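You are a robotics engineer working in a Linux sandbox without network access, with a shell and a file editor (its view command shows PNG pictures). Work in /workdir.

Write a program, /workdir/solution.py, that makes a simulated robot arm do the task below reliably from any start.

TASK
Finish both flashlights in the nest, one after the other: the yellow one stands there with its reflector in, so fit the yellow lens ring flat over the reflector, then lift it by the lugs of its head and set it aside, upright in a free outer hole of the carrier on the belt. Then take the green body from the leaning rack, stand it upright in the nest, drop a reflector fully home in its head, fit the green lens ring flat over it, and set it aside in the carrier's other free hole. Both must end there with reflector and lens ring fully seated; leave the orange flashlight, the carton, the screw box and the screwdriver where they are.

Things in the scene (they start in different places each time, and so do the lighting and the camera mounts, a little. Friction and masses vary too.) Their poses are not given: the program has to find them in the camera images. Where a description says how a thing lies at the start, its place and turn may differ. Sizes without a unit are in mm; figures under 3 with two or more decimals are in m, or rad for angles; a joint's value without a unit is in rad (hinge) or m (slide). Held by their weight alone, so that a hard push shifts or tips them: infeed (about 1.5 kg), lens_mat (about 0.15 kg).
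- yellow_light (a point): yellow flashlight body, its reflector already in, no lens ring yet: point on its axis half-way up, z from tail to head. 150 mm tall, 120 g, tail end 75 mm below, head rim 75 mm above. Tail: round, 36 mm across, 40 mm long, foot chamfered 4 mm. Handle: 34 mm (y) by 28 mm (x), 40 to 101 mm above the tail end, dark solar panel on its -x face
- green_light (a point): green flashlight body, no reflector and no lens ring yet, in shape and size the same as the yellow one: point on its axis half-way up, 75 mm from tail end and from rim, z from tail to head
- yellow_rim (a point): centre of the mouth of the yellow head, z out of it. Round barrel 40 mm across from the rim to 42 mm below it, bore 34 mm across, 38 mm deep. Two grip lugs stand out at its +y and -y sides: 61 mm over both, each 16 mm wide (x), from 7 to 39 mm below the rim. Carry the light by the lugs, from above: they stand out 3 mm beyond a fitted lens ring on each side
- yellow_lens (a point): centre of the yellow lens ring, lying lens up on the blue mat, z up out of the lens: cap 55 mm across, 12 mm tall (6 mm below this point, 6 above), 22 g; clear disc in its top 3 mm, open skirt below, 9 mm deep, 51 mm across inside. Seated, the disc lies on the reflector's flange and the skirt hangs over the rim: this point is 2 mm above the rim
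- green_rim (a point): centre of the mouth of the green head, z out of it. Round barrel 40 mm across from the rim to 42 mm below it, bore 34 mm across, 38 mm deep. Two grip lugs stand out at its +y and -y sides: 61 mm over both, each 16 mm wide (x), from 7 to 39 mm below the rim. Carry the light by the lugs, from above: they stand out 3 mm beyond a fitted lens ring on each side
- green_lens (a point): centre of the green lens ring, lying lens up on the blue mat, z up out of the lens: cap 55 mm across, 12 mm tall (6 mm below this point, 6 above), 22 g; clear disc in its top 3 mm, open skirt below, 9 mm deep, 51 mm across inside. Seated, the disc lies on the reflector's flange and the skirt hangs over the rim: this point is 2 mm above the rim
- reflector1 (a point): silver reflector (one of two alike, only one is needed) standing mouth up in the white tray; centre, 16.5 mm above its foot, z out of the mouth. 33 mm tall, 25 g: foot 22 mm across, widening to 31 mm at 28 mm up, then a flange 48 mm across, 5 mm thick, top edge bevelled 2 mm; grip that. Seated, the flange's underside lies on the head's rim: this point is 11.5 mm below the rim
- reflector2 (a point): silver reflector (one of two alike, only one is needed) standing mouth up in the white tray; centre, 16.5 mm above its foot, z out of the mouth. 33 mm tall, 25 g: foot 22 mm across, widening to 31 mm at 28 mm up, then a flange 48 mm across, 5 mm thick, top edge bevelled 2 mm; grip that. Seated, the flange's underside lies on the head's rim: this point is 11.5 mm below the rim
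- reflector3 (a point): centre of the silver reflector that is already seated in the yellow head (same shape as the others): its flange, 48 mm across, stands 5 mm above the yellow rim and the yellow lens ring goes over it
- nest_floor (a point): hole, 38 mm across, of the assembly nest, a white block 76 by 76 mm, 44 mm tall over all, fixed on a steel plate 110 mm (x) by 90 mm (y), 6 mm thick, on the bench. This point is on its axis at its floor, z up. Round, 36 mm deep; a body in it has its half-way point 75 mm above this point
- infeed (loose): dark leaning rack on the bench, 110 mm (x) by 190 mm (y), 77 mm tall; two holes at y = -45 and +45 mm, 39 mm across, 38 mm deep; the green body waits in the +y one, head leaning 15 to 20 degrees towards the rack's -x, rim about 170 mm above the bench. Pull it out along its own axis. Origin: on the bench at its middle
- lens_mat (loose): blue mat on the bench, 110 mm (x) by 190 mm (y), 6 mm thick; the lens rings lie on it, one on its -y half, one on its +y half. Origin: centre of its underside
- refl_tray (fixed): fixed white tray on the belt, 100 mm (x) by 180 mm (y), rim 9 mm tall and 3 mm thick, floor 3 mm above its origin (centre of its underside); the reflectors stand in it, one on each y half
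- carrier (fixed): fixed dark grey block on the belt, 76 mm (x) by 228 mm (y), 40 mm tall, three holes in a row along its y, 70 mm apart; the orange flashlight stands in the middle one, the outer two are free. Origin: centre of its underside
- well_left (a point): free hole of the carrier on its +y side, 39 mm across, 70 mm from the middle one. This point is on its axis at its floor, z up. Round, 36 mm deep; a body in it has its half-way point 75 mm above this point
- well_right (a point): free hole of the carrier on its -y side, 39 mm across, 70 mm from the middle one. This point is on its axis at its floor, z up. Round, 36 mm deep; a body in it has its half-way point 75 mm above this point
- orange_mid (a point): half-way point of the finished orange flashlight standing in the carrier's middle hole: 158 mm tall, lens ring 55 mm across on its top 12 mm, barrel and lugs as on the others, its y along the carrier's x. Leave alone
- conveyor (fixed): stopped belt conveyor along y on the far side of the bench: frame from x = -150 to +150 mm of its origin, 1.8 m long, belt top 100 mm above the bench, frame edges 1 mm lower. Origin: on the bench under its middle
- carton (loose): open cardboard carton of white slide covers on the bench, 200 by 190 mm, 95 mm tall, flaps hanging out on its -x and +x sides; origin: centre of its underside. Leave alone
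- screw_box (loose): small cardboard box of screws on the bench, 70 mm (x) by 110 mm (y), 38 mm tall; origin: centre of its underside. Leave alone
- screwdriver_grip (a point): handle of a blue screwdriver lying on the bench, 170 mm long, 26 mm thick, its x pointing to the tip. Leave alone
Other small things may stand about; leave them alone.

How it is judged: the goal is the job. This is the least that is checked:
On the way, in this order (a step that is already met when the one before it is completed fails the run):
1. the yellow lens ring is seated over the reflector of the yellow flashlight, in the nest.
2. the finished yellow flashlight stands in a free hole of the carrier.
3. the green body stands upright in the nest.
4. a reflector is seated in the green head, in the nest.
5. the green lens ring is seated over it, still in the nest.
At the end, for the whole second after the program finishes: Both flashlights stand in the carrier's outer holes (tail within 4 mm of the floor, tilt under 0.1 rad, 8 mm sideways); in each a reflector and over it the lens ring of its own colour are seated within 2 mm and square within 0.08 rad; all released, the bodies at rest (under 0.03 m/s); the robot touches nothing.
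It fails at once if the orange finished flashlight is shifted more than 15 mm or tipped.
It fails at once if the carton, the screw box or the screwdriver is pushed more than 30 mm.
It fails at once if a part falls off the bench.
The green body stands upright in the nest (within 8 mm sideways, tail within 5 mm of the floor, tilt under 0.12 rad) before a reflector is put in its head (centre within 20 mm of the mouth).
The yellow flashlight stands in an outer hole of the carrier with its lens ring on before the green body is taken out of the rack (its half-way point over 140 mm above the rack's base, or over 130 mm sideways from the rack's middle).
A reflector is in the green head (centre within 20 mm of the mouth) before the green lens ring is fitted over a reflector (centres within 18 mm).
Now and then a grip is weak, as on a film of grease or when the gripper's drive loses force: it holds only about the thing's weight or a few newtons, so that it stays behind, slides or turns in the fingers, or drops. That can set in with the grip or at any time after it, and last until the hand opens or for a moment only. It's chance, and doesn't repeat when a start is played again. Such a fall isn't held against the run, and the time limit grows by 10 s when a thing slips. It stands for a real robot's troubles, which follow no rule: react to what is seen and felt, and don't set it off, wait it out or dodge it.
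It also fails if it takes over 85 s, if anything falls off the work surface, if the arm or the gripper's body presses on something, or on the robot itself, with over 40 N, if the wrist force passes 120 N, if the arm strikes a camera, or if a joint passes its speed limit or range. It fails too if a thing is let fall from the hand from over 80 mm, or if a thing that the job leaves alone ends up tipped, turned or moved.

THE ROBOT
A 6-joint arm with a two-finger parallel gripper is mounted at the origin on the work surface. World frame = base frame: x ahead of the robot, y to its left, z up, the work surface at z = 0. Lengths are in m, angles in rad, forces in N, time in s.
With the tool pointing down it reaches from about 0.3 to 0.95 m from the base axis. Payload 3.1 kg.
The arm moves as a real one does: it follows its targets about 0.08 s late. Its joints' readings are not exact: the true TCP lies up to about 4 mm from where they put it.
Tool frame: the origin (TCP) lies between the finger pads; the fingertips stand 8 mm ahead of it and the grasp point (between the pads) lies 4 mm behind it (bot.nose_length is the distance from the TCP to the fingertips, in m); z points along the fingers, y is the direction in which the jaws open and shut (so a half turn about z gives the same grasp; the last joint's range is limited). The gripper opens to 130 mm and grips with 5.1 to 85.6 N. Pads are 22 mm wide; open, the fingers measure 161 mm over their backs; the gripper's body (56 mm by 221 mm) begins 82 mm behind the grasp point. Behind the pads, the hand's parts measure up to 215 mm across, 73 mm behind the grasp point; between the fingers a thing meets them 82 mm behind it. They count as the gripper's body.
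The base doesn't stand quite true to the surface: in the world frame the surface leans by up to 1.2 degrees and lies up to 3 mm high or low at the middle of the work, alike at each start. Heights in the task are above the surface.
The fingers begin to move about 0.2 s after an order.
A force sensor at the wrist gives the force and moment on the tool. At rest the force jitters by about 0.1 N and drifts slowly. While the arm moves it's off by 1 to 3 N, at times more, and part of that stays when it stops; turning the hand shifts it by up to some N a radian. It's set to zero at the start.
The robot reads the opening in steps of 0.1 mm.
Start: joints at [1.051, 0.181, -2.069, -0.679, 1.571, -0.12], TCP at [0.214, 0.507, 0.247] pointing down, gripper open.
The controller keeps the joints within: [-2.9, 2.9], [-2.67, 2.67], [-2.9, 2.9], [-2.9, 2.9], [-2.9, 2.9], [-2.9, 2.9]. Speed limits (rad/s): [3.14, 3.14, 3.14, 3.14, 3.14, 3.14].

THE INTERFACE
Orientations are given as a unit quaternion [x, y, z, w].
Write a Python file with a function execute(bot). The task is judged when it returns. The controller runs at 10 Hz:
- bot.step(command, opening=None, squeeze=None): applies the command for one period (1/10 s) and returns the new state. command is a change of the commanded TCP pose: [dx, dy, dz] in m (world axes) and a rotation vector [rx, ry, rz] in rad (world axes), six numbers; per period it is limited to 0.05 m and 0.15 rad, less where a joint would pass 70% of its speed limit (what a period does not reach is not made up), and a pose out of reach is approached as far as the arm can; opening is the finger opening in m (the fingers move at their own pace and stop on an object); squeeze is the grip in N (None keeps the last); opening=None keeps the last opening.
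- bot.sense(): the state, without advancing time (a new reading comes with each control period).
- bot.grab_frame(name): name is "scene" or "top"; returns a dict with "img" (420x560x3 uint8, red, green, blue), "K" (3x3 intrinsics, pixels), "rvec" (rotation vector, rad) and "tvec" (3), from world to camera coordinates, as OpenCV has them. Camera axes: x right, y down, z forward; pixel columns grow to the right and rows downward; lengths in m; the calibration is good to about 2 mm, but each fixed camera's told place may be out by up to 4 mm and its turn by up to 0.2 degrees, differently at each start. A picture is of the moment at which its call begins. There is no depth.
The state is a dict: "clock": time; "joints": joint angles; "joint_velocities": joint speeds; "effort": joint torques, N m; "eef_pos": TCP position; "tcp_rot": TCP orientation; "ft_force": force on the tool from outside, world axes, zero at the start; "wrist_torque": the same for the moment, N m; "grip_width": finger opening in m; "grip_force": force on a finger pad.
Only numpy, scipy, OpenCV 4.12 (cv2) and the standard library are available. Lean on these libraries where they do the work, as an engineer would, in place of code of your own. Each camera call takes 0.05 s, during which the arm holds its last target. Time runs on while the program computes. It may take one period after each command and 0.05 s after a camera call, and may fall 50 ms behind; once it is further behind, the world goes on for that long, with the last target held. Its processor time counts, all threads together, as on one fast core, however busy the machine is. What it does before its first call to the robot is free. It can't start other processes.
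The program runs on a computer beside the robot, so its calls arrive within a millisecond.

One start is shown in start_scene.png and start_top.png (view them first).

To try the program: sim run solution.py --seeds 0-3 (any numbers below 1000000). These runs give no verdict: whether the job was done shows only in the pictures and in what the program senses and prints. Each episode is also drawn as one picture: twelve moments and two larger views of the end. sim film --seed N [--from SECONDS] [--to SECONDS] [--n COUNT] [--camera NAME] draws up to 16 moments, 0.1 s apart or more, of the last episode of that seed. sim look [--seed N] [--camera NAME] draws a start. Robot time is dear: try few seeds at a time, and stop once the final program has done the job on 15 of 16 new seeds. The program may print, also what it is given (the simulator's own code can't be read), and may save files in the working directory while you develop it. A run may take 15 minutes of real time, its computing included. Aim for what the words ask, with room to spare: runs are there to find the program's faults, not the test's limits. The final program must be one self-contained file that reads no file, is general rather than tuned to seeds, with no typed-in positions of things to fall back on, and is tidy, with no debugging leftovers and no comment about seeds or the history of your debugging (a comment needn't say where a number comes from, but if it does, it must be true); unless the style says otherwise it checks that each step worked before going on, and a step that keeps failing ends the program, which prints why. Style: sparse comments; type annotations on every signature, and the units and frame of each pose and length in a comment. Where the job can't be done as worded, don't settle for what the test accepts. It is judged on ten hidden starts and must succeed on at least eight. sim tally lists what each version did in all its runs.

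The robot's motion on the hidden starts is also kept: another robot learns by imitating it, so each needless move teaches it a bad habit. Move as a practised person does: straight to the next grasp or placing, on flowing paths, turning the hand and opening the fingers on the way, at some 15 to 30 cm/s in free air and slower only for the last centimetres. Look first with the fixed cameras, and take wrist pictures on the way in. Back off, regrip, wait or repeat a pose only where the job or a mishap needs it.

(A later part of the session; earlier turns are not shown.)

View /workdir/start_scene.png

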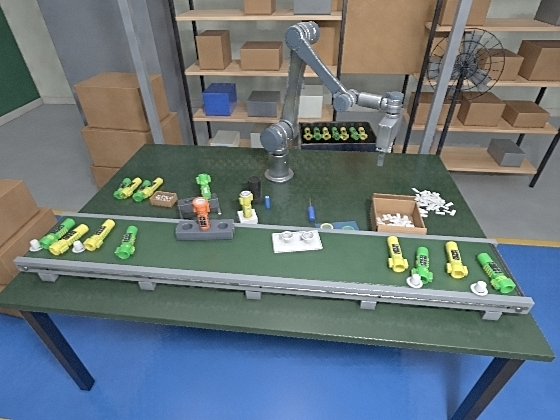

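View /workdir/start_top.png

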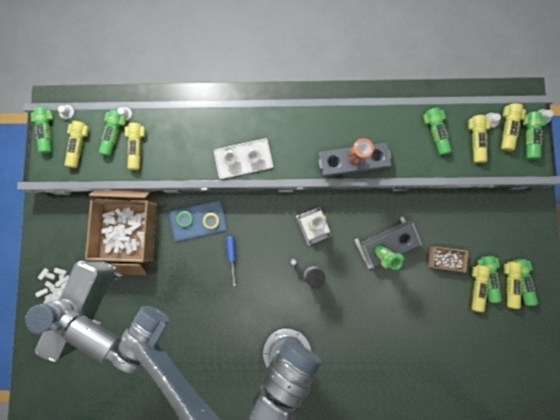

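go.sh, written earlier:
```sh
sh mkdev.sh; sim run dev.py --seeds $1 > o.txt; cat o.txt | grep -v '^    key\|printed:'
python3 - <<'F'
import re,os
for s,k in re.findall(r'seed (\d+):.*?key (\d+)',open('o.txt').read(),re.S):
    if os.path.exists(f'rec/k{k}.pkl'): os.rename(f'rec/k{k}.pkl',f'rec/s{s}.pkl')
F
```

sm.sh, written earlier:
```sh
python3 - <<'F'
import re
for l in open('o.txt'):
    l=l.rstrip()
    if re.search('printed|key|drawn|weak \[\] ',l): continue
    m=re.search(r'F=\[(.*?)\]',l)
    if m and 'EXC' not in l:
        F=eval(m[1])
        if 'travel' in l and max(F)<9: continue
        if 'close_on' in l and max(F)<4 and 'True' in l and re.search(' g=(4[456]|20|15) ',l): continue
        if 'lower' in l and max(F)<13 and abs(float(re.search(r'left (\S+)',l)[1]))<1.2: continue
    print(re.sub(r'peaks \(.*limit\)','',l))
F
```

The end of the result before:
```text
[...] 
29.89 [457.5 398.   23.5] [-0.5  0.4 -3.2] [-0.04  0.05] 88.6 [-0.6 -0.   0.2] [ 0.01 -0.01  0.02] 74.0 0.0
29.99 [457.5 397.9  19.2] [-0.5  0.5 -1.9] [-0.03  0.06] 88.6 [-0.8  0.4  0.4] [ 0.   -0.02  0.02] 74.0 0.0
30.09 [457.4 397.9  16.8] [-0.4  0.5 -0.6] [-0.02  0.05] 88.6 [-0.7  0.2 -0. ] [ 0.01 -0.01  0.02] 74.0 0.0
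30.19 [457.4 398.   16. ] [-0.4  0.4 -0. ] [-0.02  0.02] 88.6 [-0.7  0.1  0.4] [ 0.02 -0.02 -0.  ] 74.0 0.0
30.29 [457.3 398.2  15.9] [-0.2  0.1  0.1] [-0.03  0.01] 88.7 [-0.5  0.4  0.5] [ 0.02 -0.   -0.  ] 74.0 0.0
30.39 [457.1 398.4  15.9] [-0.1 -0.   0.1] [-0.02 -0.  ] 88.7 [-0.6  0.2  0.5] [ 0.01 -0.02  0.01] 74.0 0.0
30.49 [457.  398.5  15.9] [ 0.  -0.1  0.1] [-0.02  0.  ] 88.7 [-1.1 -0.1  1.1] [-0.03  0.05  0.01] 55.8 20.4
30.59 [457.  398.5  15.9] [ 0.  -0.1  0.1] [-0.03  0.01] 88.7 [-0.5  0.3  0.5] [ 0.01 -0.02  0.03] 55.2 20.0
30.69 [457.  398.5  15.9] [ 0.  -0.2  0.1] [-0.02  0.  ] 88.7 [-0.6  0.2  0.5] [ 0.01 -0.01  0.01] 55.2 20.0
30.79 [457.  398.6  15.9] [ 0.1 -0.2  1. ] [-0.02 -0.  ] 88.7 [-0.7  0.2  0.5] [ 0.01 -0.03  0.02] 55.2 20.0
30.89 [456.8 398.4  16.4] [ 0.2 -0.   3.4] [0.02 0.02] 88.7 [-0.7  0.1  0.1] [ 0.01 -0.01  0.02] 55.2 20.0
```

```bash
cd /workdir && cat solution.py
```

```bash
cd /workdir && cat go.sh sm.sh; sim tally | tail -40; ls
```

```text
"""Finish two flashlights in the nest and stand them in the carrier.

Lengths are in m, angles in rad, forces in N. Unless a comment says otherwise, poses are in the
bench frame: the base frame tilted and lifted so that the bench top is z = 0.
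"""
from __future__ import annotations

from dataclasses import dataclass
from typing import Any, Callable, Sequence

import cv2
import numpy as np
from scipy.optimize import least_squares
from scipy.spatial.transform import Rotation, Slerp
from scipy.special import expit

Array = np.ndarray
Solid = np.ndarray  # corner points (m) of a convex shape
cv2.setNumThreads(1)

BENCH_TILT = Rotation.from_rotvec([-0.0085, 0.0108, 0.0])  # bench to base frame, measured by touch
BENCH_LIFT = np.array([0.0, 0.0, 0.0019])  # m, bench origin in the base frame, measured by touch
UP = np.array([0.0, 0.0, 1.0])
PERIOD = 0.1  # s

# Heights above the bench, m.
BELT = 0.100
RING_TOP = 0.018
FLANGE_TOP = 0.136
NEST_TOP, NEST_FLOOR = 0.044, 0.008
WELL_TOP, WELL_FLOOR = 0.140, 0.104
NEST_RIM, WELL_RIM = 0.158, 0.254  # of a body standing there

FLANGE_RISE, LENS_RISE = 0.005, 0.008  # m, top of a seated reflector and lens ring above the rim
RACK_SLOPE, RACK_LEAN = np.radians(15.0), np.radians(19.3)  # the rack's holes; a body slumped in one
CAP_RADIUS, CAP_BEHIND = 0.0278, 0.2805  # m, the wrist's round cap, on the tool axis behind the TCP
CAP_ASIDE = np.array([-0.0012, -0.0010, 0.0])  # m, how far from that axis it appears

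MAP_STEP = 0.003  # m per cell of the plan views
MAP_X = np.arange(0.18, 0.88, MAP_STEP)  # m, the part of the bench that is mapped
MAP_Y = np.arange(-0.60, 0.60, MAP_STEP)
GRID_X, GRID_Y = np.meshgrid(MAP_X, MAP_Y, indexing="ij")
WORK_AREA = np.abs(GRID_Y) < 0.49


class Failure(Exception):
    """The job cannot be completed."""


class Slipped(Exception):
    """The fingers have lost their hold on the part."""


# ---------------------------------------------------------------- shapes


def circle(radius: float, z: float = 0.0, n: int = 16) -> Solid:
    a = np.arange(n) * 2 * np.pi / n
    return np.c_[radius * np.cos(a), radius * np.sin(a), np.full(n, z)]


def cylinder(radius: float, z0: float, z1: float) -> Solid:
    return np.r_[circle(radius, z0), circle(radius, z1)]


def box(dx: float, dy: float, z0: float, z1: float) -> Solid:
    return np.array([[x * dx / 2, y * dy / 2, z] for x in (-1, 1) for y in (-1, 1) for z in (z0, z1)])


def turn(yaw: float) -> Array:
    """Rotation matrix about the vertical."""
    c, s = np.cos(yaw), np.sin(yaw)
    return np.array([[c, -s, 0.0], [s, c, 0.0], [0.0, 0.0, 1.0]])


def leaning(angle: float) -> Array:
    """Rotation matrix that tips z towards -x."""
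    return Rotation.from_rotvec([0.0, -angle, 0.0]).as_matrix()


def placed(points: Array, pose: Array) -> Array:
    """Points (m) moved to a plan pose (x, y in m and, if given, yaw)."""
    return points @ turn(pose[2] if len(pose) > 2 else 0.0).T + [pose[0], pose[1], 0.0]


# Drawings, back to front as seen from above; m, about each thing's own axis, z above the bench.
RING = [cylinder(0.0275, RING_TOP - 0.012, RING_TOP), circle(0.0275, RING_TOP), circle(0.018, RING_TOP)]
NEST = [box(0.110, 0.090, 0.0, 0.006), box(0.076, 0.076, 0.006, NEST_TOP), box(0.076, 0.076, NEST_TOP, NEST_TOP),
        cylinder(0.019, NEST_TOP, NEST_RIM), circle(0.024, NEST_RIM + 0.004), circle(0.015, NEST_RIM + 0.005)]
WELLS = np.array([[0.0, 0.070, 0.0], [0.0, -0.070, 0.0]])
CARRIER = [box(0.030, 0.228, WELL_TOP - 0.010, WELL_TOP - 0.002), box(0.076, 0.218, BELT, WELL_TOP),
           box(0.076, 0.218, WELL_TOP, WELL_TOP), *(circle(0.0205, WELL_TOP) + well for well in WELLS),
           cylinder(0.019, WELL_TOP, 0.250), cylinder(0.0275, 0.250, 0.262), circle(0.018, 0.262)]
TRAY = [box(0.100, 0.180, BELT, BELT + 0.009)]
RACK_TOP = np.array([-0.012, 0.0, 0.065])
RACK = [box(0.110, 0.012, 0.0, 0.005) + [0.0, y, 0.0] for y in (-0.089, 0.089)] + [
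    s @ leaning(RACK_SLOPE).T + RACK_TOP for s in (box(0.074, 0.184, -0.045, 0.0), box(0.074, 0.184, 0.0, 0.0),
                                                   box(0.074, 0.176, 0.0, 0.0), circle(0.0205) - [0.0, 0.045, 0.0])]
RACK_RIM = RACK_TOP + [0.0, 0.045, 0.0] - 0.019 * leaning(RACK_SLOPE)[:, 2] + 0.131 * leaning(RACK_LEAN)[:, 2]
# A body, in m from the centre of its rim.
LUGS = box(0.016, 0.061, -0.039, -0.007)
BODY = [cylinder(0.018, -0.112, -0.042), cylinder(0.020, -0.042, 0.0), LUGS, box(0.016, 0.061, -0.007, -0.007),
        circle(0.020), circle(0.0165)]


# ---------------------------------------------------------------- vision


class View:
    """A picture with its camera's pose in the bench frame."""

    def __init__(self, frames: Sequence[dict[str, Any]]) -> None:
        self.img = sum(f["img"].astype(np.float32) for f in frames) / len(frames)
        to_camera = Rotation.from_rotvec(np.ravel(frames[0]["rvec"]))
        self.rot = (to_camera * BENCH_TILT).as_matrix()
        self.shift = to_camera.apply(BENCH_LIFT) + np.ravel(frames[0]["tvec"])  # m, camera frame
        self.k = np.array(frames[0]["K"], dtype=float)

    def project(self, points: Array) -> Array:
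        """Pixels of points (m)."""
        h = (points @ self.rot.T + self.shift) @ self.k.T
        return h[..., :2] / h[..., 2:]

    def sample(self, points: Array) -> Array:
        """Colours at a 2-D array of points (m)."""
        return cv2.remap(self.img, self.project(points).astype(np.float32), None, cv2.INTER_CUBIC)

    def plan(self, height: float) -> Array:
        """The picture laid on the map grid at a height (m)."""
        cells = np.array([[0, MAP_STEP, MAP_X[0]], [MAP_STEP, 0, MAP_Y[0]], [0, 0, height], [0, 0, 1]])
        warp = self.k @ np.c_[self.rot, self.shift] @ cells
        return cv2.warpPerspective(self.img, warp, GRID_X.shape[::-1], flags=cv2.INTER_LINEAR | cv2.WARP_INVERSE_MAP)


def brightness(rgb: Array) -> Array:
    return rgb @ np.float32([0.299, 0.587, 0.114])


def yellowness(rgb: Array) -> Array:
    return np.minimum(rgb[..., 0], rgb[..., 1]) - rgb[..., 2]


def greenness(rgb: Array) -> Array:
    return rgb[..., 1] - (rgb[..., 0] + rgb[..., 2]) / 2


def redness(rgb: Array) -> Array:
    return np.maximum(rgb[..., 0] - rgb[..., 1], 0)


def blueness(rgb: Array) -> Array:
    return rgb[..., 2] - rgb[..., 0]


TINTS = {"yellow": yellowness, "green": greenness}


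def band_mean(plane: Array, inner: float, outer: float) -> Array:
    """Mean of a plan view between two radii (m) round each cell."""
    n = int(outer / MAP_STEP) + 1
    r = np.hypot(*np.mgrid[-n:n + 1, -n:n + 1]) * MAP_STEP
    kernel = ((r >= inner) & (r <= outer)).astype(np.float32)
    return cv2.filter2D(plane.astype(np.float32), -1, kernel / kernel.sum())


def distance_to(xy: Array) -> Array:
    """Distance (m) of each map cell from a place (m)."""
    return np.hypot(GRID_X - xy[0], GRID_Y - xy[1])


def peak(score: Array, allowed: Array, least: float, name: str) -> Array:
    """Place (x, y in m) of the best allowed cell."""
    score = np.where(allowed, score, -np.inf)
    i, j = np.unravel_index(np.argmax(score), score.shape)
    if score[i, j] < least:
        raise Failure(f"cannot find the {name}")
    return np.array([MAP_X[i], MAP_Y[j]])


def outline_distance(pixels: Array, corners: Array) -> Array:
    """Signed distance (px) of pixels from the convex hull of some corner pixels, negative inside."""
    hull = cv2.convexHull(corners.astype(np.float32))[:, 0]
    side = np.roll(hull, -1, axis=0) - hull
    normal = side[:, ::-1] * np.float32([1, -1]) / (np.hypot(*side.T)[:, None] + 1e-9)
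    return (normal @ pixels.T - (normal * hull).sum(axis=1)[:, None]).max(axis=0)


class Patch:
    """The pixels within a margin (px) of some solids, for comparing drawings with the picture."""

    def __init__(self, view: View, solids: Sequence[Solid], margin: float) -> None:
        corners = view.project(np.concatenate(solids))
        low = np.maximum(corners.min(axis=0) - margin, 0).astype(int)
        high = np.minimum(corners.max(axis=0) + margin + 1, view.img.shape[1::-1]).astype(int)
        pixels = np.mgrid[low[0]:high[0], low[1]:high[1]].reshape(2, -1).T
        near = pixels[outline_distance(pixels, corners) < margin]
        self.view, self.pixels, self.rgb = view, near.astype(np.float32), view.img[near[:, 1], near[:, 0]]
        self.luma = brightness(self.rgb)[:, None]
        self.across = (self.pixels - self.pixels.mean(axis=0)).T / 10

    def depth(self, solids: Sequence[Solid]) -> Array:
        """How far (px) each pixel lies inside each solid's outline."""
        return -np.array([outline_distance(self.pixels, self.view.project(s)) for s in solids])

    def mismatch(self, solids: Sequence[Solid]) -> Array:
        """What the solids, painted back to front in their best flat colours, leave unexplained."""
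        depth, left = self.depth(solids[::-1]), []
        for seen, blur in ((self.luma, 0.45), (self.rgb[:, ::2] - self.luma, 0.9)):  # colour is the more blurred
            cover = expit(depth / blur)
            free = np.cumprod(1 - cover, axis=0)
            basis = np.concatenate([cover[:1], cover[1:] * free[:-1], free[-1:], free[-1] * self.across]).astype(float)
            colours = np.linalg.solve(basis @ basis.T + 1e-3 * np.eye(len(basis)), basis @ seen)
            left.append((basis.T @ colours - seen).ravel())
        return np.concatenate(left)


def best_drawing(view: View, draw: Callable[[Array], list[Solid]], poses: Sequence[Array]) -> Array:
    patch = Patch(view, [s for pose in poses for s in draw(pose)], 2)
    return min(poses, key=lambda pose: np.abs(patch.mismatch(draw(pose))).sum())


def refine(view: View, draw: Callable[[Array], list[Solid]], start: Array) -> Array:
    """The plan pose (x, y in m and, if given, an angle) near start whose drawing fits the picture."""
    patch = Patch(view, draw(start), 3.5)
    unit = np.array([0.001, 0.001, 0.02])[:len(start)]
    fit = least_squares(lambda u: patch.mismatch(draw(start + (u - 100) * unit)), np.full(len(start), 100.0),
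                        diff_step=1e-3, loss="soft_l1", f_scale=10.0, xtol=4e-4, max_nfev=12)
    return start + (fit.x - 100) * unit


def drawing(solids: Sequence[Solid]) -> Callable[[Array], list[Solid]]:
    return lambda pose: [placed(s, pose) for s in solids]


def fit_pose(view: View, solids: Sequence[Solid], xy: Array, yaws: Array) -> Array:
    """Plan pose (x, y in m, yaw) of a thing near xy (m)."""
    return refine(view, drawing(solids), best_drawing(view, drawing(solids), [np.r_[xy[:2], yaw] for yaw in yaws]))


def find_belt_edge(top: View) -> float:
    """x (m) of the conveyor's near edge, from its two light frame strips."""
    rise = np.gradient(np.median(top.plan(BELT)[:, ::4, 2], axis=1))
    span = round(0.300 / MAP_STEP)
    return float(MAP_X[np.argmax(np.minimum(rise[:-span], -rise[span:]))])


def find_ring(top: View, colour: Callable[[Array], Array], allowed: Array, height: float) -> Array:
    """Centre (x, y in m) of a lens ring whose top is at a height (m)."""
    tint = colour(top.plan(height))
    score = band_mean(tint, 0.020, 0.027) - np.maximum(band_mean(tint, 0.0, 0.015), band_mean(tint, 0.032, 0.038))
    lifted = [s + (height - RING_TOP) * UP for s in RING]
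    return refine(top, drawing(lifted), peak(score, allowed, 6.0, "lens ring"))


def find_nest(top: View, allowed: Array) -> Array:
    """Plan pose (x, y in m, yaw) of the nest."""
    plan = top.plan(NEST_TOP)
    white = plan[..., 2] - 6 * redness(plan)
    xy = peak(band_mean(white, 0.0, 0.040) - band_mean(plan[..., 2], 0.075, 0.090), allowed, 30.0, "nest")
    first = fit_pose(top, NEST, xy, np.arange(-0.75, 0.8, 0.25))
    crosswise = refine(top, drawing(NEST), first + [0.0, 0.0, np.pi / 2])
    return best_drawing(top, drawing(NEST), [first, crosswise])


def find_lug_yaw(top: View, rim: Array) -> float:
    """Yaw of the yellow body whose rim centre is at rim (m), from the lugs beside the reflector's flange."""
    patch = Patch(top, [cylinder(0.031, -0.042, 0.006) + rim], 2)
    tint = np.maximum(yellowness(patch.rgb), 0)
    trunk = patch.depth([s + rim for s in BODY[:2]]).max(axis=0)
    open_to_view = expit(-patch.depth([cylinder(0.024, 0.0, 0.004) + rim])[0] / 0.6)

    def likeness(yaw: float) -> float:
        inside = np.maximum(trunk, patch.depth([LUGS @ turn(yaw).T + rim])[0])
        return float(np.corrcoef(expit(inside / 0.6) * open_to_view, tint)[0, 1])

    return float(max(np.radians(np.arange(-90, 90, 3)), key=likeness))


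def find_carrier(top: View, allowed: Array) -> Array:
    """Plan pose (x, y in m, yaw) of the carrier, found by its orange flashlight."""
    tint = redness(top.plan(WELL_RIM + LENS_RISE))
    xy = peak(band_mean(tint, 0.019, 0.027) - band_mean(tint, 0.0, 0.014), allowed, 12.0, "carrier")
    return fit_pose(top, CARRIER, xy, np.arange(-0.6, 0.61, 0.12))


def find_tray(top: View, allowed: Array) -> Array:
    """Plan pose (x, y in m, yaw) of the reflector tray."""
    white = top.plan(BELT)[..., 2]
    xy = peak(band_mean(white, 0.0, 0.060) - band_mean(white, 0.100, 0.115), allowed, 25.0, "reflector tray")
    return fit_pose(top, TRAY, fit_pose(top, TRAY, xy, np.arange(-1.5, 1.6, 0.25)), np.arange(-1.5, 1.6, 0.1))


def find_green_body(top: View, allowed: Array) -> tuple[Array, Array]:
    """Rim centre (m) and rotation matrix of the green body in the rack."""
    plan = top.plan(RACK_RIM[2])
    tint = greenness(plan)
    near = distance_to(peak(band_mean(tint, 0.0, 0.024), allowed, 20.0, "green body")) < 0.04
    lit = tint + plan[..., 1] / 2
    ridge = band_mean(lit, 0.016, 0.021) - (band_mean(lit, 0.0, 0.013) + band_mean(lit, 0.025, 0.030)) / 2
    xy = peak(ridge, near, 0.0, "green body's rim")
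    about_rim = [s - RACK_RIM * [1, 1, 0] for s in RACK] + [s @ leaning(RACK_LEAN).T + RACK_RIM * UP for s in BODY]
    pose = fit_pose(top, about_rim, xy, np.arange(-0.9, 0.91, 0.15))
    lean = turn(pose[2]) @ leaning(RACK_LEAN)

    def head(p: Array) -> list[Solid]:
        return [s @ (lean @ turn(p[2])).T + [p[0], p[1], RACK_RIM[2]] for s in BODY]

    x, y, spin = refine(top, head, np.r_[pose[:2], 0.0])
    return np.array([x, y, RACK_RIM[2]]), lean @ turn(spin)


def flange_score(view: View, centre: Array) -> Array:
    """How well a reflector's two round edges show, on a 1 mm grid within 30 mm of centre (m)."""
    x, y = np.mgrid[-60:61, -60:61] * 0.001
    grey = cv2.GaussianBlur(brightness(view.sample(centre + np.dstack([x, y, 0 * x]))), (0, 0), 1.0)
    gx, gy = np.gradient(grey)
    size = np.hypot(gx, gy) + 1e-3
    u, v = np.mgrid[-28:29, -28:29].astype(np.float32)
    r = np.hypot(u, v) + 1e-3
    edges = sum(np.exp(-((r - radius) / 1.1) ** 2) / radius for radius in (15.5, 23.0)) / r ** 2
    terms = ((gx * gx, u * u), (2 * gx * gy, u * v), (gy * gy, v * v))  # squared radial gradient
    return sum(cv2.filter2D(g / (size * (size + 2)), -1, k * edges) for g, k in terms)[30:-30, 30:-30]


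def find_reflectors(views: Sequence[View], tray: Array) -> list[Array]:
< truncated lines 326-540 >
...h = self.force - rest
        push -= axis * (push @ axis)
        size = np.linalg.norm(push) + 1e-9
        return push / size * np.clip((size - 1.0) * 0.00015, 0.0, 0.0015)

    def travel(self, seen: Array, rot: Rotation, obstacles: Array, opening: float | None = None,
               via: Sequence[Array] = ()) -> None:
        """One flowing move to a seen point (m): out along the tool axis, over, and in along it again.

        The hand is sighted on the way in. With a part in hand it arrives still moving slowly, ready to seat it.
        """
        part, out, back = self.held, -self.target_rot.apply(UP), -rot.apply(UP)
        if part:
            out = (out + 0.15 * UP) / np.linalg.norm(out + 0.15 * UP)  # a slumped body leans more than its hole
        goal = self.aim(seen)
        free, over_goal = self.target + self.leave * out, goal + (0.030 if part else 0.055) * back
        arch = route(np.array([free, *via, over_goal]), part.hang if part else 0.008, obstacles)
        points = np.vstack([self.target, free, arch, over_goal, goal + 0.018 * back, goal])
        speeds = np.r_[0.09 if part else 0.2, np.full(len(arch) + 1, CRUISE), 0.12, 0.055]
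        spans = np.linalg.norm(np.diff(points, axis=0), axis=1) / speeds + 1e-6
        spans[2:-3] *= max(1.0, (rot * self.target_rot.inv()).magnitude() / TURN_RATE / spans[2:-3].sum())
        times = np.r_[0.0, np.cumsum(spans)]
        freed, closing_in, end = times[1], times[-2] - 0.12, times[-1]

        ticks = np.arange(-PERIOD, end + (0.0 if part else 0.25), PERIOD)
        turned = np.clip(smoothed(ticks, times[[2, -4]], np.array([0.0, 1.0])), 0.0, 1.0)
        rots = Slerp([0.0, 1.0], Rotation.concatenate([self.target_rot, rot]))(turned)
        points, times = np.vstack([points, goal - (0.02 if part else 0.0) * back]), np.r_[times, end + 1.0]
        path = np.column_stack([smoothed(ticks, times, column) for column in points.T])

        nudge, wanted, rest, sighted = np.zeros(3), np.zeros(3), self.force, False
        for tick, point, point_rot in zip(ticks, path, rots):
            if part and tick < freed:
                if self.grip < 0.8 * part.squeeze:
                    raise Slipped
                nudge = nudge + self.give(rest, out)
            else:
                nudge = nudge + 0.7 * (wanted - nudge)
            self.step(point + nudge, point_rot, opening if tick > freed else None)
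            if sighted and (self.force - rest) @ back > 6.0:
                self.step(self.pos + 0.003 * back, rot)  # touched early: ease off
                self.step(self.target, rot)
                return
            if not sighted and tick > closing_in:
                self.sight_hand()
                wanted, rest, sighted = self.aim(seen) - goal, self.force, True

    def glide(self, goal: Array, pace: float = 0.10, opening: float | None = None) -> bool:
        """A short straight move to a TCP reading (m) at a mean pace (m/s); False if it is stopped by a touch."""
        start, rest = self.target, self.force
        count = int(np.linalg.norm(goal - start) / (pace * PERIOD)) + 2
        for share in (1 - np.cos(np.linspace(0, np.pi, count + 1)[1:])) / 2:
            self.step(start + share * (goal - start), self.target_rot, opening)
            if goal[2] < start[2] and self.force[2] - rest[2] > 5.0:
                self.step(self.pos, self.target_rot)
                return False
        return True

    def close_on(self, part: Part) -> bool:
        """Grip, yielding sideways to a part that cannot move; True if the width is the part's."""
        axis, rest = self.target_rot.apply(UP), self.force
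        for tick in range(12):
            before = self.width
            self.step(self.target + self.give(rest, axis), self.target_rot, 0.0, part.squeeze)
            if tick > 2 and (before - self.width < 0.0005 or self.width < part.width - 0.01):
                break
        if not -0.002 < self.width - part.width < 0.004:
            self.release(part, part.opening)
            return False
        self.held, self.leave = part, part.lift
        return True

    def release(self, part: Part, opening: float) -> None:
        """Take the load off and open the fingers to a width (m)."""
        self.held, self.leave = None, part.clear
        unloaded = np.r_[self.target[:2], max(self.target[2], self.pos[2] - 0.0003)]
        for _ in range(10):
            self.step(unloaded, self.target_rot, opening)
            if self.width > opening - 0.010:
                return
        raise Failure("the fingers do not open")

    def regrip(self, part: Part, at: Array, rot: Rotation) -> bool:
        """After a slip, set down what is still held and grip afresh at a TCP pose (m) just below."""
        self.held = None
        if self.width > 0.04:
            self.glide(at, 0.04)
        self.release(part, part.opening)
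        self.step(self.target, rot)
        return self.glide(at) and self.close_on(part)

    def lower(self, seat: float, rest: Array, rest_moment: Array) -> Array | None:
        """Feel the held part down to a TCP height (m).

        Returns None once it is seated, else where it has landed (x, y in m from its axis).
        """
        part, loaded = self.held, []
        for _ in range(60):
            left, push = self.pos[2] - seat, self.force - rest
            if left < 0.003 and push[2] > 3.0 or left < -0.004:
                return None
            loaded = loaded + [np.r_[left, push, self.moment - rest_moment]] if push[2] > 3.0 else []
            if len(loaded) > 5 and loaded[-6][0] - left < 0.0004:
                _, fx, fy, fz, mx, my, _ = np.mean(loaded[-5:], axis=0)
                lever = SENSOR_BEHIND + part.hang
                contact = np.array([-my - lever * fx, mx - lever * fy]) / fz
                on_edge = part is LENS and left > 0.0035 and np.linalg.norm(contact) > 0.012
                return contact if left > part.play or on_edge else None
            ahead = self.target[2] - seat
            entering = part is not REFLECTOR and ahead > part.lead - 0.006
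            speed = 0.02 if entering else np.clip(4.0 * ahead, 0.015, 0.06)
            drop = min(speed * PERIOD, 0.001 if push[2] > 3.0 else 0.006) * np.clip((9.5 - push[2]) / 8.0, -1.0, 1.0)
            self.step(self.target + self.give(rest, UP) - drop * UP, self.target_rot)
        raise Failure(f"the {part.name} never reaches its seat")

    def seat(self, height: float) -> None:
        """Seat the held part with the TCP at a height (m); if it lands on an edge, try the next likeliest place."""
        part, rest, rest_moment, centre = self.held, self.force, self.moment, self.target[:2]
        offsets = np.dstack(np.mgrid[-16:17, -16:17]) * 0.001  # m, where the opening may be
        belief, tried = (1 + np.sum(offsets ** 2, axis=2) / 0.006 ** 2) ** -2.5, np.zeros(2)
        for _ in range(14):
            edge = self.lower(height, rest, rest_moment)
            if edge is None:
                return
            away = offsets - tried
            distance = np.linalg.norm(away, axis=2) + 1e-6
            belief *= expit((distance - 0.0038) / 0.0005) * (1 - 0.7 * (away @ edge) / distance / np.linalg.norm(edge))
            tried = offsets.reshape(-1, 2)[np.argmax(cv2.GaussianBlur(belief, (0, 0), 2.0))]
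            above = max(self.pos[2], height + part.lead) + 0.002
            self.glide(np.r_[self.target[:2], above])
            self.glide(np.r_[centre + tried, above])
        raise Failure(f"the {part.name} does not go in")


# ---------------------------------------------------------------- the job


class Job:
    def __init__(self, bot: Any) -> None:
        self.arm = Arm(bot)
        self.scene = Scene(self.arm.view("top", 2), self.arm.view("scene", 2))
        self.across = self.scene.carrier[2] + np.pi / 2  # the yaw that keeps the fingers out of the carrier's row

    def free_yaw(self, part: Part, top: Array, name: str, liked: float) -> float:
        """The yaw near liked at which fingers and hand have room round a part whose top is at a place (m)."""
        points = self.scene.obstacles(but=name) - top
        points = points[np.hypot(*points[:, :2].T) < 0.16]

        def room(yaw: float, half: Array, above: float) -> float:
            outside = np.abs(points[points[:, 2] > above] @ turn(yaw))[:, :2] - half
            return float(outside.max(axis=1).min(initial=1.0))

        def cost(yaw: float) -> float:
            fingers = room(yaw, np.array([0.012, part.opening / 2 + 0.016]), -0.012)
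            slides = room(yaw, np.array([0.028, part.opening / 2 + 0.043]), 0.058)
            body = room(yaw, np.array([0.028, 0.111]), 0.070)
            turning = abs(yaw - yaw_of(self.arm.target_rot)) + 1.2 * abs(np.arcsin(np.sin(yaw - liked)))
            return turning + np.dot([400, 400, 200], np.maximum(0.0, [0.010 - fingers, 0.015 - slides, 0.015 - body]))

        return float(min(np.arange(-1.75, 1.76, 0.05), key=cost))

    def reach(self, part: Part, top: Array, upright: Array) -> None:
        """Bring the open fingers round a part with its top at a place (m) and this rotation matrix."""
        at = top + part.grip * upright[:, 2]
        self.arm.travel(at, self.arm.facing(upright), self.scene.obstacles(), part.opening)

    def carry(self, part: Part, top: Array, yaw: float, name: str, via: Sequence[Array] = ()) -> bool:
        """Grip the part between the fingers and seat it with its top at a place (m); False if it is lost."""
        arm, at = self.arm, top + part.grip * UP
        if part is LIGHT:  # a push on the tail springs the arm outwards, so enter on the near side
            at = at - 0.001 * np.r_[top[:2], 0.0] / np.linalg.norm(top[:2])
        self.scene.tops.pop(name, None)
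        home, home_rot, rot = arm.target, arm.target_rot, arm.facing(turn(yaw))
        held, arrived = arm.close_on(part), False
        for _ in range(TRIES):
            if not held:
                return False
            try:
                if not arrived:
                    arm.travel(at + (part.lead + 0.003) * UP, rot, self.scene.obstacles(), via=via)
                elif part is LENS:
                    arm.glide(arm.target + part.lead * UP)
                arm.seat(at[2])
                arm.release(part, REFLECTOR.opening if part is REFLECTOR else LIGHT.opening)
                return True
            except Slipped:
                arm.held = None
                way = home_rot.inv().apply(arm.pos - home)
                arrived = np.linalg.norm((arm.pos - arm.aim(at))[:2]) < 0.012
                print(f"the {part.name} slipped")
                if arrived:
                    held = arm.regrip(part, arm.aim(at), rot)
                elif np.hypot(way[0], way[1]) < 0.012:
                    held = arm.regrip(part, home, home_rot)
                else:
                    arm.release(part, part.opening)
                    held = False
        raise Failure(f"the {part.name} keeps slipping")

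    def look_again(self) -> View:
        """Swing the arm off the place where it is and take a picture from above."""
        arm = self.arm
        swing = turn(-np.copysign(0.6, arm.pos[1]))
        clear = swing @ np.r_[arm.pos[:2], 0.30]
        arm.travel(clear, arm.facing(turn(yaw_of(arm.rot))), self.scene.obstacles(), LIGHT.opening)
        arm.leave = 0.0
        return arm.view("top", 2)

    def fit_ring(self, colour: str, yaw: float) -> None:
        scene = self.scene
        for attempt in range(TRIES):
            if attempt:
                lost_at = self.arm.pos
                scene.find_dropped_ring(self.look_again(), colour, lost_at)
            top = scene.tops[colour]
            self.reach(LENS, top, turn(self.free_yaw(LENS, top, colour, yaw)))
            if self.carry(LENS, np.r_[scene.nest, NEST_RIM + LENS_RISE], yaw, colour):
                return
        raise Failure(f"the {colour} lens ring cannot be carried to the nest")

    def stand_green_body(self) -> float:
        """Move it from the rack to the nest without turning it, so that sighting errors cancel; returns its yaw."""
        scene = self.scene
        for attempt in range(TRIES):
            if attempt:
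                rim, scene.lean = find_green_body(self.look_again(), distance_to(scene.rim) < 0.05)
                if np.linalg.norm(rim - scene.rim) > 0.02:
                    raise Failure("the green body has fallen over")
                scene.rim, scene.tops["rack"] = rim, rim + 0.008 * UP
            self.reach(LIGHT, scene.rim, scene.lean)
            if not attempt:
                self.check_in_carrier("yellow")
            yaw = yaw_of(self.arm.target_rot)
            if self.carry(LIGHT, np.r_[scene.nest, NEST_RIM], yaw, "rack"):
                scene.tops["nest"] = np.r_[scene.nest, NEST_RIM + LENS_RISE]
                return yaw
        raise Failure("the green body cannot be carried to the nest")

    def fit_reflector(self) -> None:
        for xy in self.scene.reflectors:
            top = np.r_[xy, FLANGE_TOP]
            self.reach(REFLECTOR, top, turn(self.across))
            if self.carry(REFLECTOR, np.r_[self.scene.nest, NEST_RIM + FLANGE_RISE], self.across, ""):
                return
        raise Failure("both reflectors are lost")

    def set_aside(self, colour: str, well: Array) -> None:
        """Slide the open fingers from the ring down to the lugs and carry the light to the hole at a place (m)."""
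        arm, scene = self.arm, self.scene
        arm.glide(arm.aim(np.r_[scene.nest, NEST_RIM + LIGHT.grip]))
        top, way = well + WELL_RIM * UP, well[:2] - scene.nest
        behind_orange = (scene.carrier[:2] - well[:2]) @ way < -0.010 * np.linalg.norm(way)
        via = [top - 0.085 * turn(scene.carrier[2])[:, 0]] if behind_orange else []
        if not self.carry(LIGHT, top, self.across, "nest", via):
            raise Failure(f"the {colour} flashlight is not in the hand")
        scene.tops[f"{colour} light"] = top + LENS_RISE * UP

    def check_in_carrier(self, colour: str) -> None:
        if not self.scene.shows_in_carrier(self.arm.view("scene"), colour):
            raise Failure(f"the {colour} flashlight is not seen standing in the carrier")

    def run(self) -> None:
        scene = self.scene
        near, far = sorted(placed(WELLS, scene.carrier), key=lambda well: np.linalg.norm(well[:2] - scene.tray[:2]))
        self.fit_ring("yellow", scene.lug_yaw)
        self.set_aside("yellow", far)
        green_yaw = self.stand_green_body()
        self.fit_reflector()
        self.fit_ring("green", green_yaw)
        self.set_aside("green", near)
        self.arm.glide(self.arm.target + 0.09 * UP, 0.15)
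        self.check_in_carrier("green")


def execute(bot: Any) -> None:
    try:
        Job(bot).run()
    except Failure as failure:
        print(f"stopped: {failure}")
    else:
        print("both flashlights are finished and stand in the carrier")
```

```text
sh mkdev.sh; sim run dev.py --seeds $1 > o.txt; cat o.txt | grep -v '^    key\|printed:'
python3 - <<'F'
import re,os
for s,k in re.findall(r'seed (\d+):.*?key (\d+)',open('o.txt').read(),re.S):
    if os.path.exists(f'rec/k{k}.pkl'): os.rename(f'rec/k{k}.pkl',f'rec/s{s}.pkl')
F
python3 - <<'F'
import re
for l in open('o.txt'):
    l=l.rstrip()
    if re.search(r'printed|key|drawn|weak \[\] ',l): continue
    m=re.search(r'F=\[(.*?)\]',l)
    if m and 'EXC' not in l:
        F=eval(m[1])
        if 'travel' in l and max(F)<9: continue
        if 'close_on' in l and max(F)<4 and 'True' in l and re.search(' g=(4[456]|20|15) ',l): continue
        if 'lower' in l and not 17<float(l.split()[0])<24 and max(F)<13 and abs(float(re.search(r'left (\S+)',l)[1]))<1.2: continue
    print(re.sub(r'peaks \(.*limit\)','',l))
F
versions 1-1: 2 runs
version 2, grab.py: 30 runs, on seeds 0-29; peak wrist force 0 N, highest fall 0 mm, largest shift of a thing to be left alone 0 mm
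version 3, ex1.py: 1 runs, on seeds 0; peak wrist force 29 N, highest fall 0 mm, largest shift of a thing to be left alone 0 mm
version 4, dev.py: 2 runs, on seeds 0-1; peak wrist force 42 N, highest fall 1 mm, largest shift of a thing to be left alone 0 mm
version 5, gt.py: 2 runs, on seeds 0-1; peak wrist force 3 N, highest fall 0 mm, largest shift of a thing to be left alone 0 mm
version 6, dev.py: 4 runs, on seeds 0-3; peak wrist force 34 N, highest fall 2 mm, largest shift of a thing to be left alone 1 mm
version 7, dev.py: 10 runs, on seeds 4-13; peak wrist force 90 N, highest fall 101 mm, largest shift of a thing to be left alone 1 mm
version 8, dev.py: 4 runs, on seeds 5,7,10,13; peak wrist force 49 N, highest fall 9 mm, largest shift of a thing to be left alone 0 mm
version 9, dev.py: 1 runs, on seeds 7; peak wrist force 15 N, highest fall 37 mm, largest shift of a thing to be left alone 0 mm
version 10, dev.py: 1 runs, on seeds 12; peak wrist force 19 N, highest fall 116 mm, largest shift of a thing to be left alone 4 mm
version 11, dev.py: 12 runs, on seeds 100-111; peak wrist force 37 N, highest fall 4 mm, largest shift of a thing to be left alone 1 mm
version 12, dev.py: 6 runs, on seeds 101-102,107-109,111; peak wrist force 19 N, highest fall 1 mm, largest shift of a thing to be left alone 1 mm
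version 13, dev.py: 3 runs, on seeds 14-15,107; peak wrist force 16 N, highest fall 1 mm, largest shift of a thing to be left alone 0 mm
The program as it stands hasn't run.
c1.py
c2.py
c3.py
c4.py
c5.py
c6.py
ck.py
data
dev.py
ex1.py
fake.py
ga.py
gb.py
go.sh
grab.py
gt.py
hand.py
inj.sh
lib.py
mkdev.sh
motion.txt
o.txt
pics
rec
rg.py
rl.py
s.png
sm.sh
solution.py
start_scene.png
start_top.png
t.png
tq.py
v1.py
v2.py
v3.py
v4.py
vision.txt
vt.py
```

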